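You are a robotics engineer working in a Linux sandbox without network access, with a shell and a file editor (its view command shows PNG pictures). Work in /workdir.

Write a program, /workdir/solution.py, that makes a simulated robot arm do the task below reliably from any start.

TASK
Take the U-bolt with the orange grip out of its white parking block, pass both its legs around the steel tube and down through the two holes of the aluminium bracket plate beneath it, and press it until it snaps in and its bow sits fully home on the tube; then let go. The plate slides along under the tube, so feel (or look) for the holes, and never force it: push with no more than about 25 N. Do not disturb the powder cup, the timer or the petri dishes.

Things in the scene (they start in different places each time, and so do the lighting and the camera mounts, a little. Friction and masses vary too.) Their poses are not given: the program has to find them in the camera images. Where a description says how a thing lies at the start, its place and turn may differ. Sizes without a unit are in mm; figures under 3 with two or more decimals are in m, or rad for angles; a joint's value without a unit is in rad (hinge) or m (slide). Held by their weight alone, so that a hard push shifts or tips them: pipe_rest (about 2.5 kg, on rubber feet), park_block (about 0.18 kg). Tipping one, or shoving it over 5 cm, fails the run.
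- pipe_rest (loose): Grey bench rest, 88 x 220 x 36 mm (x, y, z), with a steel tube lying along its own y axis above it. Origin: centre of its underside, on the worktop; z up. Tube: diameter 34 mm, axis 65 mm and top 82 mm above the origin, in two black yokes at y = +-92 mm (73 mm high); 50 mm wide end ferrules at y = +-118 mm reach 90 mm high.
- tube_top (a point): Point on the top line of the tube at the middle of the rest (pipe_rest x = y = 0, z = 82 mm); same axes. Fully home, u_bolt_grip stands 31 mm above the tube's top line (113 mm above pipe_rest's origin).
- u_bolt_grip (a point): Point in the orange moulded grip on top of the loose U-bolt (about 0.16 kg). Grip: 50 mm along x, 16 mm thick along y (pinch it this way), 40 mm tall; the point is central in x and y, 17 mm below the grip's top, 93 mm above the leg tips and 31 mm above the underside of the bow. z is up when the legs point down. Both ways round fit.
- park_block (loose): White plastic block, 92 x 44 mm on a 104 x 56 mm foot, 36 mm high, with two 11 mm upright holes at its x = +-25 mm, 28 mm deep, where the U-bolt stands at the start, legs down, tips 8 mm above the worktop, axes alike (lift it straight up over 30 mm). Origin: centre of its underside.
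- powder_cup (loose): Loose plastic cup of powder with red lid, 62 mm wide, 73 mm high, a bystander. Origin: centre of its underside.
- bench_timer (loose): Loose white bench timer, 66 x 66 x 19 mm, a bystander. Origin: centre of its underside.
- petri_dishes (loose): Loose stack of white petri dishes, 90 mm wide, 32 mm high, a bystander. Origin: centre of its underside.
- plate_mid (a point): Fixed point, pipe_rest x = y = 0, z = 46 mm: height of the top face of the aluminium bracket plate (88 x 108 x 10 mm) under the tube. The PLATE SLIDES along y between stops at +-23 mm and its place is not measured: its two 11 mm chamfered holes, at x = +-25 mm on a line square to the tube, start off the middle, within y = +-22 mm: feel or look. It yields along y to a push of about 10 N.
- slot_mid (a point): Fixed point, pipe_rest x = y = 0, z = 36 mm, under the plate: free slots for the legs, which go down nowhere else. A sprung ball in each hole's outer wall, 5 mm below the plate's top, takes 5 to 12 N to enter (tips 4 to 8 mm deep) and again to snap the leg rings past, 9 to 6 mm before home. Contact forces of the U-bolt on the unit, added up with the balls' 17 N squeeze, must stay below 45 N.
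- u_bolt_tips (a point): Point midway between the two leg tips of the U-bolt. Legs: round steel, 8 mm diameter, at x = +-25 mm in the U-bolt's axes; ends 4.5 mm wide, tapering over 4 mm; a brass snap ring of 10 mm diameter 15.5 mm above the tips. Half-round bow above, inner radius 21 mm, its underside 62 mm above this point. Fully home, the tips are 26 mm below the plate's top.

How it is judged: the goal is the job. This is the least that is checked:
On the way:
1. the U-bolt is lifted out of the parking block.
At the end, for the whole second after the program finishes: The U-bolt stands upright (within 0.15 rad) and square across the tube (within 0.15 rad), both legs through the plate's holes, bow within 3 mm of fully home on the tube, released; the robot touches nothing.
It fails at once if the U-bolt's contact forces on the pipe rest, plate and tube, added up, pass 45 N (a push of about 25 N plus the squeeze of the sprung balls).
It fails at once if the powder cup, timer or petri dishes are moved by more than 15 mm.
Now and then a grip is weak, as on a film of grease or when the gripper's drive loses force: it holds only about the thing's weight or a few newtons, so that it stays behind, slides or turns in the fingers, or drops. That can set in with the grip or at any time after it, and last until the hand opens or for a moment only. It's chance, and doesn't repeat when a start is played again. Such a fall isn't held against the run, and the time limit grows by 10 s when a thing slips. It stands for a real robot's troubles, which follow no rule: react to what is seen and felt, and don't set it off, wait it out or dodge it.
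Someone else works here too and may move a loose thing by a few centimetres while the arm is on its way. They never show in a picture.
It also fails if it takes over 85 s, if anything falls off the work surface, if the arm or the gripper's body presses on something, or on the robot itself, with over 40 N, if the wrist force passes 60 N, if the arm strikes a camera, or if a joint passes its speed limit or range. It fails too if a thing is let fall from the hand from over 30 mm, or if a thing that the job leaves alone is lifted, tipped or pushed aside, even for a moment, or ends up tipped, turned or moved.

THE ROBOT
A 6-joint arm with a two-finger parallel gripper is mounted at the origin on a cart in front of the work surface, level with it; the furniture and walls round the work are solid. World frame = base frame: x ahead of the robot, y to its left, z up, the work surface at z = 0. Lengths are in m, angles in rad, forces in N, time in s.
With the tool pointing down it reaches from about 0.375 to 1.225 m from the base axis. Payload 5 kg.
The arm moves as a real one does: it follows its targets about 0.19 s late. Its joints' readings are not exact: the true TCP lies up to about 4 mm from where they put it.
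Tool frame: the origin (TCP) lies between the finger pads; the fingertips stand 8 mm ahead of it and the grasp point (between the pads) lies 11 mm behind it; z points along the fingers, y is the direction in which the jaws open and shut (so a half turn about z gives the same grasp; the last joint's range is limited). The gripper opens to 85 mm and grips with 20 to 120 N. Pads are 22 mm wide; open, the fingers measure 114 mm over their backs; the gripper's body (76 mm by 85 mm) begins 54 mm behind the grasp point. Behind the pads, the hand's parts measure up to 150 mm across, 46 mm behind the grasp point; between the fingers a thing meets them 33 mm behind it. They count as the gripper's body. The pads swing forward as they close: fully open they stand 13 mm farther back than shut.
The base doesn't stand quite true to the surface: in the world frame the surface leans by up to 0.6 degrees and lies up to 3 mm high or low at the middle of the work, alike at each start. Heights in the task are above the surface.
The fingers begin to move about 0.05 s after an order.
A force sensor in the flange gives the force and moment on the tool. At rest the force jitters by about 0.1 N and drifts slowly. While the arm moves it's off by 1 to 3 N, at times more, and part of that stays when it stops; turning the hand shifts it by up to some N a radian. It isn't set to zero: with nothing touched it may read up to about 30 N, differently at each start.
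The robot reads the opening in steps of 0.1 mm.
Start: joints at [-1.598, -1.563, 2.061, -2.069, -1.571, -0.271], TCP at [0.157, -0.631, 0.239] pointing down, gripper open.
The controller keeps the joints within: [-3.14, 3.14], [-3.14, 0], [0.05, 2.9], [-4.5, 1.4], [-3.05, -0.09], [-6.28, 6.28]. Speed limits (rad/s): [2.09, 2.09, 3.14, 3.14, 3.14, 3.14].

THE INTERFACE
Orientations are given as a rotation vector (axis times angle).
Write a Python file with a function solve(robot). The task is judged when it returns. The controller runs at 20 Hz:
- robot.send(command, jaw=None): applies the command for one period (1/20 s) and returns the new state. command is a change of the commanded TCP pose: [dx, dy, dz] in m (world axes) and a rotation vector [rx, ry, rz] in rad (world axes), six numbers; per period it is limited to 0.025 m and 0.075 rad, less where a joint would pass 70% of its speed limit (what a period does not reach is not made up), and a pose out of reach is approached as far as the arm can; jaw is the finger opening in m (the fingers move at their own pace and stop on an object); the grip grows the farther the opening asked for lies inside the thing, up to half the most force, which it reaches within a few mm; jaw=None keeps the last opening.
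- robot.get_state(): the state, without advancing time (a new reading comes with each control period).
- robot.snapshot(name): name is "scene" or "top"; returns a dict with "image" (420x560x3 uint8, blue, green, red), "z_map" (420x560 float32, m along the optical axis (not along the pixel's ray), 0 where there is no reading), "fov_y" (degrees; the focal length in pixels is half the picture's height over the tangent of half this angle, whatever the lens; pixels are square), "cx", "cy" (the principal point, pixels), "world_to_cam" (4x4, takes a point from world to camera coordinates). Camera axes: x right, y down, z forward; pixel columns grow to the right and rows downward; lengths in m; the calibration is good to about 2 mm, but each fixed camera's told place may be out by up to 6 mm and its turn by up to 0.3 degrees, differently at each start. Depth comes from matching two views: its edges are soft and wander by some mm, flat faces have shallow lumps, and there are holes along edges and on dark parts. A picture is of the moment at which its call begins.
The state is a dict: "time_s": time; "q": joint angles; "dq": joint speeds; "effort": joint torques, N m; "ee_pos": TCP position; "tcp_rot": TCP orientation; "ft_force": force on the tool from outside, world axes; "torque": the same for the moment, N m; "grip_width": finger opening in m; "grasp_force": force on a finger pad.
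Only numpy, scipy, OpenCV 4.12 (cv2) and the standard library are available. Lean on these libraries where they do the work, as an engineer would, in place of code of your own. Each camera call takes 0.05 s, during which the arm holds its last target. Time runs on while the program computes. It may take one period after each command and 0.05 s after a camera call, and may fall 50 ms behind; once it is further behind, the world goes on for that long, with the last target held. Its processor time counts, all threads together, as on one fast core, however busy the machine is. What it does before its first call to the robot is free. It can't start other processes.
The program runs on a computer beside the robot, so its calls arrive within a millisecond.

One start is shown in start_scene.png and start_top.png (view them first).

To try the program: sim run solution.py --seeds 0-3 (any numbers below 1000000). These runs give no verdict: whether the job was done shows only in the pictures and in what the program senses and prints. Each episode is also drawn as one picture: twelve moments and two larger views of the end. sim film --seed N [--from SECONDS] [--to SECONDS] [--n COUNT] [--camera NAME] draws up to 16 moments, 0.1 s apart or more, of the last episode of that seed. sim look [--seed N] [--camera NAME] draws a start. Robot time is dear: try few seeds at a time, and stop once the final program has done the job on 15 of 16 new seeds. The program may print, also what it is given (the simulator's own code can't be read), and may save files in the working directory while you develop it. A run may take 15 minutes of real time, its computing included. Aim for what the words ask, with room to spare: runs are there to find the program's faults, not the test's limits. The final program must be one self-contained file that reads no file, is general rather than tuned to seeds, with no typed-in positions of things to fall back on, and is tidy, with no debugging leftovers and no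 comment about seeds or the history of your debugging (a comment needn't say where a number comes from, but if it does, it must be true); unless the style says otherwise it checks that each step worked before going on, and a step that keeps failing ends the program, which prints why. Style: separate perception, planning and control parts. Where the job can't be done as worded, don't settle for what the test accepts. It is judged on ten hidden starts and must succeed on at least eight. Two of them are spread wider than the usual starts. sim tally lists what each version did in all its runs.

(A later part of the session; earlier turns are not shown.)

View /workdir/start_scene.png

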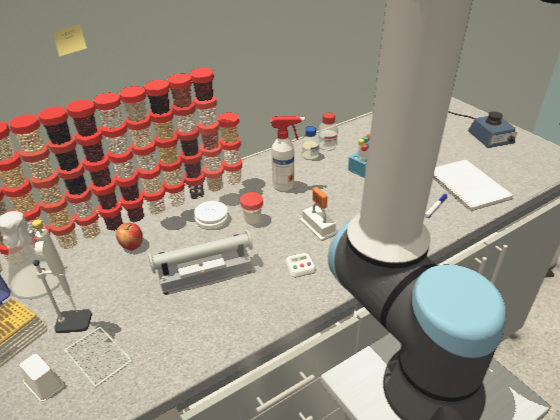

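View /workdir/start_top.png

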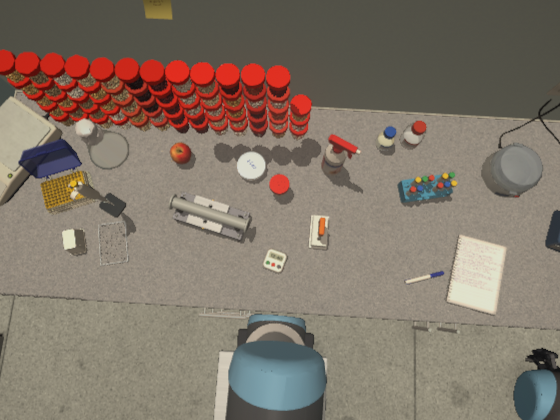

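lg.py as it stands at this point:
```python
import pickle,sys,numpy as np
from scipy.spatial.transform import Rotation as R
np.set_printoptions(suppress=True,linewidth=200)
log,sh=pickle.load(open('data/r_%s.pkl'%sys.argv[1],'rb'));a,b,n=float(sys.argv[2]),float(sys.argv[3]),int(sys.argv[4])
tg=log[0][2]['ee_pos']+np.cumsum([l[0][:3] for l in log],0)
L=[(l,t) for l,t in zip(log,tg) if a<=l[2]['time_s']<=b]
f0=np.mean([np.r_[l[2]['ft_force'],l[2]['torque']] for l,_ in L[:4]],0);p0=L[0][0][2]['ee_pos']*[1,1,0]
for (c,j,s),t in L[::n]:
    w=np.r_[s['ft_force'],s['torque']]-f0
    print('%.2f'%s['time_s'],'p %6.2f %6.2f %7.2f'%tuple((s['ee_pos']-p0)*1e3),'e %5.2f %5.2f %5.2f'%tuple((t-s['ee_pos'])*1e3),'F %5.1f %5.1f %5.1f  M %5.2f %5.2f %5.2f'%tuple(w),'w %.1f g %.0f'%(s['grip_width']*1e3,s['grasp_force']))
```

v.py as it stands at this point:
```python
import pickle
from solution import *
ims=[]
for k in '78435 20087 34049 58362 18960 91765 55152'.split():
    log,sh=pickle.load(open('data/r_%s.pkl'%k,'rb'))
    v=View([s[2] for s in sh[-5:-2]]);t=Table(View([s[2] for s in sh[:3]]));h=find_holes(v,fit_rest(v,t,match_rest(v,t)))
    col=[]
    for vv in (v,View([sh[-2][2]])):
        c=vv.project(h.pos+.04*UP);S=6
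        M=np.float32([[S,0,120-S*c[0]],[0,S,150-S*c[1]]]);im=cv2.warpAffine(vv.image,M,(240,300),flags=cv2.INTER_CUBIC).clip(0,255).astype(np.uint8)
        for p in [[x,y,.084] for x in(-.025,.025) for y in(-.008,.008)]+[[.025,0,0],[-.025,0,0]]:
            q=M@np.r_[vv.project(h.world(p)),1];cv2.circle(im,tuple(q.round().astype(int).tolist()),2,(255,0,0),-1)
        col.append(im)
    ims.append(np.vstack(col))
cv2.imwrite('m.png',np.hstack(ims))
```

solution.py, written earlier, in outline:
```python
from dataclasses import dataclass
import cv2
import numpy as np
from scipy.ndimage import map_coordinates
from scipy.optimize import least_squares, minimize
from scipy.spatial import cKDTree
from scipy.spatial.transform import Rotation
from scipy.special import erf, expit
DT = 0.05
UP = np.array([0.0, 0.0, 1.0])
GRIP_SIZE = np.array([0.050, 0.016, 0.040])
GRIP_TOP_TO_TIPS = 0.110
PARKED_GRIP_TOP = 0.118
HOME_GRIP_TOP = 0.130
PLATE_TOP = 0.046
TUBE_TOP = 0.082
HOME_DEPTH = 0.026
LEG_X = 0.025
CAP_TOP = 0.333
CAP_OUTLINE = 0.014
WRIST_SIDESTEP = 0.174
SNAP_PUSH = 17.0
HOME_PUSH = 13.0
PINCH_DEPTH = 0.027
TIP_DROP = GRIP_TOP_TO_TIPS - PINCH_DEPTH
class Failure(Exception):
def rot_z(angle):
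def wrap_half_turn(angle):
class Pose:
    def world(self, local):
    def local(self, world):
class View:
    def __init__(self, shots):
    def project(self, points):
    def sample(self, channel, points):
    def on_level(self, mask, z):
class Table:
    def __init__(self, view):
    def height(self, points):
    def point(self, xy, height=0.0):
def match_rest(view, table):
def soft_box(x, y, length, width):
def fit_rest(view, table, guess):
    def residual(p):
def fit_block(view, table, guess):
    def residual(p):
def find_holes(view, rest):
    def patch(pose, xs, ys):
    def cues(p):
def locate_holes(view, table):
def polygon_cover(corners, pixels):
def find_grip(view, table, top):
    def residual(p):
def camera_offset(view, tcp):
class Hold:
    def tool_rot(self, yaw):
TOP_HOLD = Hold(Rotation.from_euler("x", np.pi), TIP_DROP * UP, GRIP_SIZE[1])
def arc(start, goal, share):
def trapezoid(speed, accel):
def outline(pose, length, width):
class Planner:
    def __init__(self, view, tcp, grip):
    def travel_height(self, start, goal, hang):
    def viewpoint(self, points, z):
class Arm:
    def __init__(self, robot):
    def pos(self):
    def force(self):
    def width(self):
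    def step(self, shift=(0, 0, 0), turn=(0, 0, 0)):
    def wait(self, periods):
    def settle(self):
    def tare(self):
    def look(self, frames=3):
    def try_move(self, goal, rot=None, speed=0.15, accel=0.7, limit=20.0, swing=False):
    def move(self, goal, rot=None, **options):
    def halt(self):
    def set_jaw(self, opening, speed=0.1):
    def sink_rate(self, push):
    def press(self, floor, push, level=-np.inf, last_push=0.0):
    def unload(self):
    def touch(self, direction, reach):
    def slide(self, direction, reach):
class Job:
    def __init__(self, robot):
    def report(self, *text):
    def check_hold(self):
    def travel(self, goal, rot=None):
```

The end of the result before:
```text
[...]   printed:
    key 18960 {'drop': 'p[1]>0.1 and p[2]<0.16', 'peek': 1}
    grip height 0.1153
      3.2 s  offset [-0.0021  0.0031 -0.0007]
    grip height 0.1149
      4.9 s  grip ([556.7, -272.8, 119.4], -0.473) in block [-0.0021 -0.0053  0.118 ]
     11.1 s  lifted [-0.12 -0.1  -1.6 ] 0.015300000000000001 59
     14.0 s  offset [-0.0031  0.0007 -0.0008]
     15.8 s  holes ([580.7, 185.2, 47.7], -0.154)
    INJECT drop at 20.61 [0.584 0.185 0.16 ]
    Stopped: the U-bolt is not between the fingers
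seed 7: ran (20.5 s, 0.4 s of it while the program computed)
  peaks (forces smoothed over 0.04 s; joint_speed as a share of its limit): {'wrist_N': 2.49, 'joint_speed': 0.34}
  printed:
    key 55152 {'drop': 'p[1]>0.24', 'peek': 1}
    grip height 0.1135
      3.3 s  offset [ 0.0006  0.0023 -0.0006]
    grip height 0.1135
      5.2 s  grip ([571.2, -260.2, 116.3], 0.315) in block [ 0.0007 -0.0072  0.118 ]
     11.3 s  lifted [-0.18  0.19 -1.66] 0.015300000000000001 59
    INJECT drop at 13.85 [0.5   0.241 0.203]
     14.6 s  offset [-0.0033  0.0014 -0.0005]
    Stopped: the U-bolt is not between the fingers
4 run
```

```bash
cd /workdir; python3 lg.py 87635 22.5 38 3; cat > v.py <<'E'
import pickle,sys
from solution import *
ims=[]
for k in sys.argv[1:]:
    log,sh=pickle.load(open('data/r_%s.pkl'%k,'rb'))
    col=[]
    v=View([s[2] for s in sh if s[1]=='top'][-3:]);m=(cv2.inRange(v.hsv,(7,170,50),(19,255,255))>0)&v.valid&(v.points[...,0]<.7)&(abs(v.points[...,1])<.45)
    p=np.median(v.points[m],0) if m.sum()>10 else log[-1][2]['ee_pos']*[1,1,.5];print(k,p)
    for vv,im in ((v,v.image),(v,cv2.applyColorMap(np.clip((v.points[...,2]+.01)/.14*255,0,255).astype(np.uint8),cv2.COLORMAP_TURBO)),(View([sh[-2][2]]),sh[-2][2]['image'])):
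        c=vv.project(p);S=5
        M=np.float32([[S,0,200-S*c[0]],[0,S,200-S*c[1]]]);col.append(cv2.warpAffine(im,M,(400,400),flags=cv2.INTER_CUBIC).clip(0,255).astype(np.uint8))
    ims.append(np.vstack(col))
cv2.imwrite('m.png',np.hstack(ims))
E
python3 v.py 20087 18960 55152 87635
```

View /workdir/m.png

```text
22.50 p   0.00   0.00  145.38 e  0.12  0.02 -1.65 F  -0.1   0.1  -0.1  M  0.01  0.00 -0.00 w 15.7 g 27
22.65 p  -0.00  -0.01  143.89 e  0.12  0.03 -1.64 F   0.0  -0.2   0.2  M -0.00  0.00 -0.00 w 15.7 g 27
22.80 p  -0.01  -0.01  142.41 e  0.13  0.04 -1.64 F   0.1   0.2  -0.2  M -0.00 -0.00 -0.01 w 15.7 g 27
22.95 p  -0.00   0.00  140.94 e  0.13  0.02 -1.66 F   0.4   0.3   0.2  M -0.00 -0.01  0.00 w 15.7 g 27
23.10 p   0.01  -0.00  139.46 e  0.12  0.03 -1.66 F   0.1   0.4  -0.2  M  0.00 -0.01 -0.00 w 15.7 g 27
23.25 p   0.01  -0.01  137.97 e  0.12  0.04 -1.65 F   0.3   0.6  -0.2  M  0.01  0.01  0.01 w 15.7 g 27
23.40 p  -0.00  -0.01  136.49 e  0.12  0.03 -1.66 F   0.4  -0.0  -0.5  M -0.00 -0.00  0.01 w 15.7 g 27
23.55 p   0.00  -0.02  134.99 e  0.12  0.04 -1.64 F   0.4   0.3  -0.4  M  0.00 -0.00 -0.01 w 15.7 g 27
23.70 p  -0.00  -0.00  133.51 e  0.13  0.03 -1.65 F   0.0   0.4  -0.3  M -0.00 -0.00  0.00 w 15.7 g 27
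23.85 p   0.00  -0.01  132.04 e  0.12  0.03 -1.65 F  -0.3   0.4  -0.1  M -0.00  0.00  0.02 w 15.7 g 27
24.00 p   0.01  -0.02  130.55 e  0.11  0.04 -1.65 F   0.0   0.4  -0.1  M  0.01 -0.01  0.01 w 15.7 g 27
24.15 p   0.01  -0.02  129.10 e  0.11  0.04 -1.20 F  -0.2   0.3  -0.4  M -0.01  0.00  0.00 w 15.7 g 27
24.30 p   0.00  -0.01  128.03 e  0.12  0.03 -0.88 F  -0.4   0.6  -0.1  M  0.01 -0.00  0.00 w 15.7 g 27
24.45 p   0.24   0.05  127.46 e -0.12 -0.02 -0.95 F  -0.5  -0.2   4.0  M -0.16  0.10 -0.00 w 15.7 g 27
24.60 p   0.29   0.04  126.80 e -0.16 -0.01 -0.88 F  -0.1  -0.1   4.2  M -0.16  0.05  0.01 w 15.7 g 27
24.75 p   0.30   0.03  126.21 e -0.18 -0.00 -0.87 F  -0.2  -0.2   4.0  M -0.17  0.01 -0.01 w 15.7 g 27
24.90 p   0.30   0.03  125.62 e -0.18 -0.00 -0.87 F  -0.1  -0.1   4.0  M -0.17  0.01  0.01 w 15.7 g 27
25.05 p   0.32   0.04  125.05 e -0.19 -0.01 -0.89 F  -0.1   0.3   4.0  M -0.16 -0.00  0.01 w 15.7 g 27
25.20 p   0.31   0.05  124.46 e -0.19 -0.02 -0.88 F  -0.2   0.2   4.1  M -0.18  0.00  0.01 w 15.7 g 27
25.35 p   0.31   0.05  123.87 e -0.18 -0.02 -0.87 F  -0.0  -0.1   3.9  M -0.16  0.00  0.01 w 15.7 g 27
25.50 p   0.30   0.05  123.28 e -0.18 -0.02 -0.87 F  -0.2  -0.1   3.8  M -0.17 -0.02 -0.00 w 15.7 g 27
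25.65 p   0.32   0.05  122.70 e -0.19 -0.02 -0.88 F  -0.1  -0.1   3.9  M -0.17 -0.02  0.01 w 15.7 g 27
25.80 p   0.30   0.04  122.10 e -0.18 -0.02 -0.87 F   0.0  -0.1   4.0  M -0.17 -0.02  0.01 w 15.7 g 27
25.95 p   0.31   0.05  121.52 e -0.19 -0.02 -0.88 F   0.2  -0.1   3.9  M -0.18 -0.00 -0.00 w 15.7 g 27
26.10 p   0.31   0.05  120.94 e -0.19 -0.02 -0.88 F   0.2   0.0   3.6  M -0.18 -0.01  0.01 w 15.7 g 27
26.25 p   0.30   0.05  120.34 e -0.18 -0.02 -0.88 F   0.0  -0.0   3.8  M -0.17 -0.02  0.00 w 15.7 g 27
26.40 p   0.31   0.04  119.75 e -0.18 -0.02 -0.89 F   0.0  -0.1   4.0  M -0.18 -0.00  0.01 w 15.7 g 27
26.55 p   0.31   0.04  119.14 e -0.18 -0.01 -0.87 F   0.1  -0.2   3.8  M -0.19 -0.01  0.01 w 15.7 g 27
26.70 p   0.31   0.04  118.57 e -0.19 -0.01 -0.89 F  -0.0   0.0   3.9  M -0.19 -0.01 -0.00 w 15.7 g 27
26.85 p   0.30   0.05  117.96 e -0.17 -0.02 -0.87 F   0.2  -0.3   3.7  M -0.19 -0.01  0.00 w 15.7 g 27
27.00 p   0.44   0.08  117.52 e -0.31 -0.05 -0.98 F  -1.4  -1.0   9.7  M -0.38  0.55 -0.00 w 15.3 g 64
27.15 p   0.69   0.14  117.31 e -0.66 -0.13 -0.99 F  -3.3  -1.4  15.9  M -0.54  1.20  0.00 w 15.3 g 64
27.30 p   0.77   0.18  117.21 e -0.91 -0.21 -0.91 F  -3.5  -1.2  17.7  M -0.45  1.16  0.01 w 15.3 g 65
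27.45 p   0.70   0.18  117.23 e -0.91 -0.21 -0.38 F  -2.8  -0.9  16.9  M -0.38  0.94 -0.00 w 15.3 g 65
27.60 p   0.49   0.13  117.47 e -0.70 -0.16  0.03 F  -0.1  -0.2   9.4  M -0.08  0.10  0.00 w 15.3 g 64
27.75 p   0.18   0.05  117.72 e -0.39 -0.08  0.02 F   0.7  -0.0   3.3  M  0.06 -0.25  0.01 w 15.3 g 63
27.90 p  -0.06  -0.01  117.79 e -0.14 -0.03  0.45 F   0.5  -0.1   1.5  M  0.02 -0.16  0.00 w 15.3 g 63
28.05 p  -0.31  -0.07  118.10 e  0.11  0.04  0.64 F  -0.2  -0.2  -0.7  M -0.01 -0.01 -0.01 w 15.3 g 62
28.20 p  -0.33  -0.03  118.51 e  0.08  0.60  0.23 F  -0.0  -0.2  -0.7  M -0.02  0.00  0.00 w 15.3 g 62
28.35 p  -0.36   0.48  118.60 e  0.07  0.98  0.14 F   0.2  -0.3  -0.5  M -0.00 -0.00  0.00 w 15.3 g 62
28.50 p  -0.41   1.29  118.63 e  0.06  1.08  0.12 F   0.2   0.0  -0.7  M -0.01  0.00 -0.00 w 15.3 g 62
28.65 p  -0.47   2.16  118.63 e  0.07  1.10  0.11 F   0.2  -0.1  -0.9  M -0.01 -0.00  0.01 w 15.3 g 62
28.80 p  -0.50   3.06  118.65 e  0.05  1.10  0.10 F   0.1   0.1  -0.4  M -0.01 -0.01  0.00 w 15.3 g 62
28.95 p  -0.57   3.95  118.63 e  0.07  1.11  0.12 F   0.3  -0.2  -0.6  M -0.00 -0.00  0.00 w 15.3 g 62
29.10 p  -0.62   4.85  118.63 e  0.06  1.11  0.11 F   0.3   0.1  -0.5  M  0.01 -0.00 -0.00 w 15.3 g 62
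29.25 p  -0.60   5.15  118.64 e  0.19 -1.75  0.10 F   0.0   0.7  -0.5  M  0.03  0.01  0.01 w 15.3 g 62
29.40 p  -0.54   3.59  118.64 e  0.29 -2.85  0.11 F   0.1   0.6   0.0  M  0.02 -0.00 -0.00 w 15.3 g 62
29.55 p  -0.45   1.30  118.66 e  0.24 -1.34  1.08 F   0.3   0.0  -0.6  M -0.02 -0.02 -0.00 w 15.3 g 62
29.70 p  -0.35   0.24  119.28 e  0.14 -0.28  0.46 F   0.6   0.4  -0.4  M  0.00 -0.01  0.00 w 15.3 g 62
29.85 p  -0.21   0.01  119.55 e  0.90  0.01  0.19 F   0.4   0.6  -0.2  M -0.00  0.01 -0.01 w 15.3 g 62
30.00 p   0.46  -0.00  119.62 e  1.13  0.07  0.12 F   0.4   0.3  -0.1  M  0.00 -0.00 -0.01 w 15.3 g 62
30.15 p   1.32   0.03  119.63 e  1.17  0.10  0.11 F  -0.0   0.3  -0.1  M -0.01 -0.01  0.00 w 15.3 g 62
30.30 p   2.10   0.08  119.57 e  1.28  0.10  0.17 F  -1.7   0.0   0.1  M -0.03  0.60 -0.00 w 15.3 g 62
30.45 p   2.49   0.08  119.37 e -0.20  0.03  0.37 F  -3.5  -0.2   0.2  M -0.06  1.28 -0.00 w 15.3 g 62
30.60 p   2.10   0.10  119.44 e -0.12 -0.01  0.30 F  -1.9   0.2  -0.5  M  0.06  0.61 -0.01 w 15.3 g 62
30.75 p   1.76   0.05  119.52 e -0.67 -0.01  0.22 F  -0.1   0.2  -0.5  M -0.01  0.10  0.01 w 15.3 g 62
30.90 p   1.52   0.03  119.60 e  0.50  0.04 -0.09 F  -0.0   0.3  -0.2  M -0.01  0.01  0.01 w 15.3 g 62
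31.05 p   1.77   0.02  119.44 e  0.25  0.05  0.07 F  -0.1   0.2  -0.2  M -0.01  0.07  0.00 w 15.3 g 62
31.20 p   1.82   0.03  119.38 e  0.20  0.04  0.04 F  -0.2   0.4  -0.1  M -0.01  0.13  0.00 w 15.3 g 62
31.35 p   1.85   0.03  119.28 e  0.17  0.04 -0.12 F  -0.5   0.2  -0.4  M  0.00  0.12  0.00 w 15.3 g 62
31.50 p   1.85   0.03  119.05 e  0.17  0.04 -0.17 F  -0.3   0.4  -0.1  M -0.01  0.12 -0.01 w 15.3 g 62
31.65 p   1.84   0.03  118.79 e  0.17  0.04 -0.17 F  -0.4   0.3  -0.1  M -0.01  0.10  0.01 w 15.3 g 62
31.80 p   1.86   0.04  118.54 e  0.15  0.03 -0.18 F  -0.2   0.2  -0.3  M -0.01  0.08  0.00 w 15.3 g 62
31.95 p   1.87   0.04  118.28 e  0.15  0.03 -0.20 F   0.1   0.2  -0.1  M -0.00  0.07 -0.00 w 15.3 g 62
32.10 p   1.88   0.04  118.01 e  0.14  0.03 -0.20 F  -0.2   0.2  -0.3  M  0.00  0.05  0.02 w 15.3 g 62
32.25 p   1.92   0.05  117.79 e  0.10  0.02 -0.24 F  -0.7   0.2   1.9  M -0.06  0.21 -0.00 w 15.3 g 62
32.40 p   2.04   0.08  117.70 e -0.05 -0.01 -0.26 F  -1.8  -0.3   5.0  M -0.17  0.54  0.00 w 15.3 g 63
32.55 p   2.05   0.18  117.63 e -0.13  0.59 -0.17 F  -2.1  -0.7   6.2  M -0.30  0.65  0.00 w 15.3 g 63
32.70 p   2.07   0.69  117.65 e -0.21  1.13 -0.12 F  -1.6  -1.8   6.2  M -0.61  0.48  0.01 w 15.3 g 63
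32.85 p   2.01   1.60  117.68 e -0.21  1.26 -0.10 F  -1.5  -1.5   5.3  M -0.55  0.41  0.02 w 15.3 g 63
33.00 p   1.92   2.64  117.71 e -0.19  1.28 -0.10 F  -1.1  -1.3   4.9  M -0.49  0.35 -0.00 w 15.3 g 63
33.15 p   1.85   3.68  117.72 e -0.17  1.29 -0.11 F  -0.9  -1.1   4.5  M -0.44  0.32  0.00 w 15.3 g 63
33.30 p   1.76   4.72  117.71 e -0.15  1.28 -0.11 F  -0.7  -0.8   4.3  M -0.44  0.30  0.01 w 15.3 g 63
33.45 p   1.71   5.77  117.70 e -0.16  1.28 -0.13 F  -0.8  -1.5   4.4  M -0.46  0.31  0.01 w 15.3 g 63
33.60 p   1.66   6.83  117.70 e -0.17  1.28 -0.13 F  -1.1  -1.4   4.4  M -0.48  0.33  0.00 w 15.3 g 63
33.75 p   1.62   7.87  117.70 e -0.19  1.29 -0.14 F  -1.0  -1.5   4.5  M -0.48  0.33  0.01 w 15.3 g 63
33.90 p   1.56   8.92  117.70 e -0.19  1.28 -0.15 F  -1.1  -1.2   4.7  M -0.50  0.33  0.01 w 15.3 g 63
34.05 p   1.51   9.97  117.70 e -0.21  1.28 -0.16 F  -1.1  -1.3   4.8  M -0.51  0.34  0.02 w 15.3 g 63
34.20 p   1.45  10.68  117.68 e -0.08 -0.48 -0.13 F  -0.8  -1.2   4.9  M -0.49  0.34  0.01 w 15.3 g 63
34.35 p   1.49  10.31  117.71 e -0.06 -1.16 -0.16 F  -0.5   1.6   4.2  M  0.42  0.31  0.00 w 15.3 g 63
34.50 p   1.54   9.44  117.72 e -0.05 -1.33 -0.19 F  -0.9   1.5   4.2  M  0.42  0.33  0.00 w 15.3 g 63
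34.65 p   1.59   8.42  117.69 e -0.04 -1.37 -0.19 F  -0.9   1.8   4.2  M  0.43  0.36 -0.01 w 15.3 g 63
34.80 p   1.66   7.39  117.70 e -0.05 -1.39 -0.20 F  -1.1   1.8   4.6  M  0.45  0.37  0.00 w 15.3 g 63
34.95 p   1.75   6.34  117.69 e -0.07 -1.38 -0.20 F  -0.8   1.9   4.7  M  0.46  0.40 -0.00 w 15.3 g 63
35.10 p   1.78   5.30  117.68 e -0.05 -1.39 -0.19 F  -1.4   1.6   4.9  M  0.47  0.40 -0.01 w 15.3 g 63
35.25 p   1.87   4.24  117.69 e -0.07 -1.38 -0.19 F  -1.4   1.7   4.7  M  0.47  0.40  0.01 w 15.3 g 63
35.40 p   1.92   3.21  117.70 e -0.06 -1.39 -0.19 F  -1.3   1.8   4.9  M  0.46  0.40 -0.01 w 15.3 g 63
35.55 p   1.97   2.15  117.69 e -0.05 -1.39 -0.17 F  -1.6   1.8   5.1  M  0.44  0.41 -0.01 w 15.3 g 63
35.70 p   2.05   1.08  117.70 e -0.06 -1.36 -0.17 F  -1.0   1.4   5.0  M  0.44  0.39 -0.00 w 15.3 g 63
35.85 p   2.08   0.04  117.69 e -0.04 -1.37 -0.17 F  -1.0   1.6   4.6  M  0.43  0.38 -0.00 w 15.3 g 63
36.00 p   2.14  -1.00  117.69 e -0.03 -1.37 -0.16 F  -0.9   1.9   4.6  M  0.44  0.39  0.00 w 15.3 g 63
36.15 p   2.19  -2.07  117.67 e -0.02 -1.36 -0.16 F  -1.4   1.6   4.1  M  0.42  0.37 -0.00 w 15.3 g 63
36.30 p   2.25  -3.13  117.64 e -0.01 -1.34 -0.16 F  -1.1   1.7   4.0  M  0.39  0.35 -0.00 w 15.3 g 63
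36.45 p   2.29  -4.18  117.59 e -0.00 -1.34 -0.15 F  -1.1   1.4   3.7  M  0.35  0.30  0.00 w 15.3 g 63
36.60 p   2.33  -5.24  117.54 e  0.02 -1.33 -0.16 F  -0.8   1.3   2.9  M  0.30  0.24  0.00 w 15.3 g 63
36.75 p   2.36  -6.31  117.46 e  0.05 -1.31 -0.16 F  -0.6   1.0   2.5  M  0.25  0.19  0.01 w 15.3 g 63
36.90 p   2.41  -7.37  117.35 e  0.07 -1.30 -0.16 F  -1.0   1.0   2.5  M  0.28  0.24  0.00 w 15.3 g 63
37.05 p   2.52  -8.38  117.31 e  0.02 -1.33 -0.21 F  -0.7   1.4   4.0  M  0.37  0.29 -0.00 w 15.3 g 63
37.20 p   2.66  -9.38  117.31 e -0.06 -1.38 -0.22 F  -1.0   2.4   5.4  M  0.56  0.48  0.01 w 15.3 g 63
20087 [ 0.30041773 -0.4998007   0.12499965]
18960 [0.58441999 0.20916175 0.12151781]
55152 [0.46779006 0.26481789 0.12671884]
87635 [0.43217572 0.27639931 0.05865728]
```

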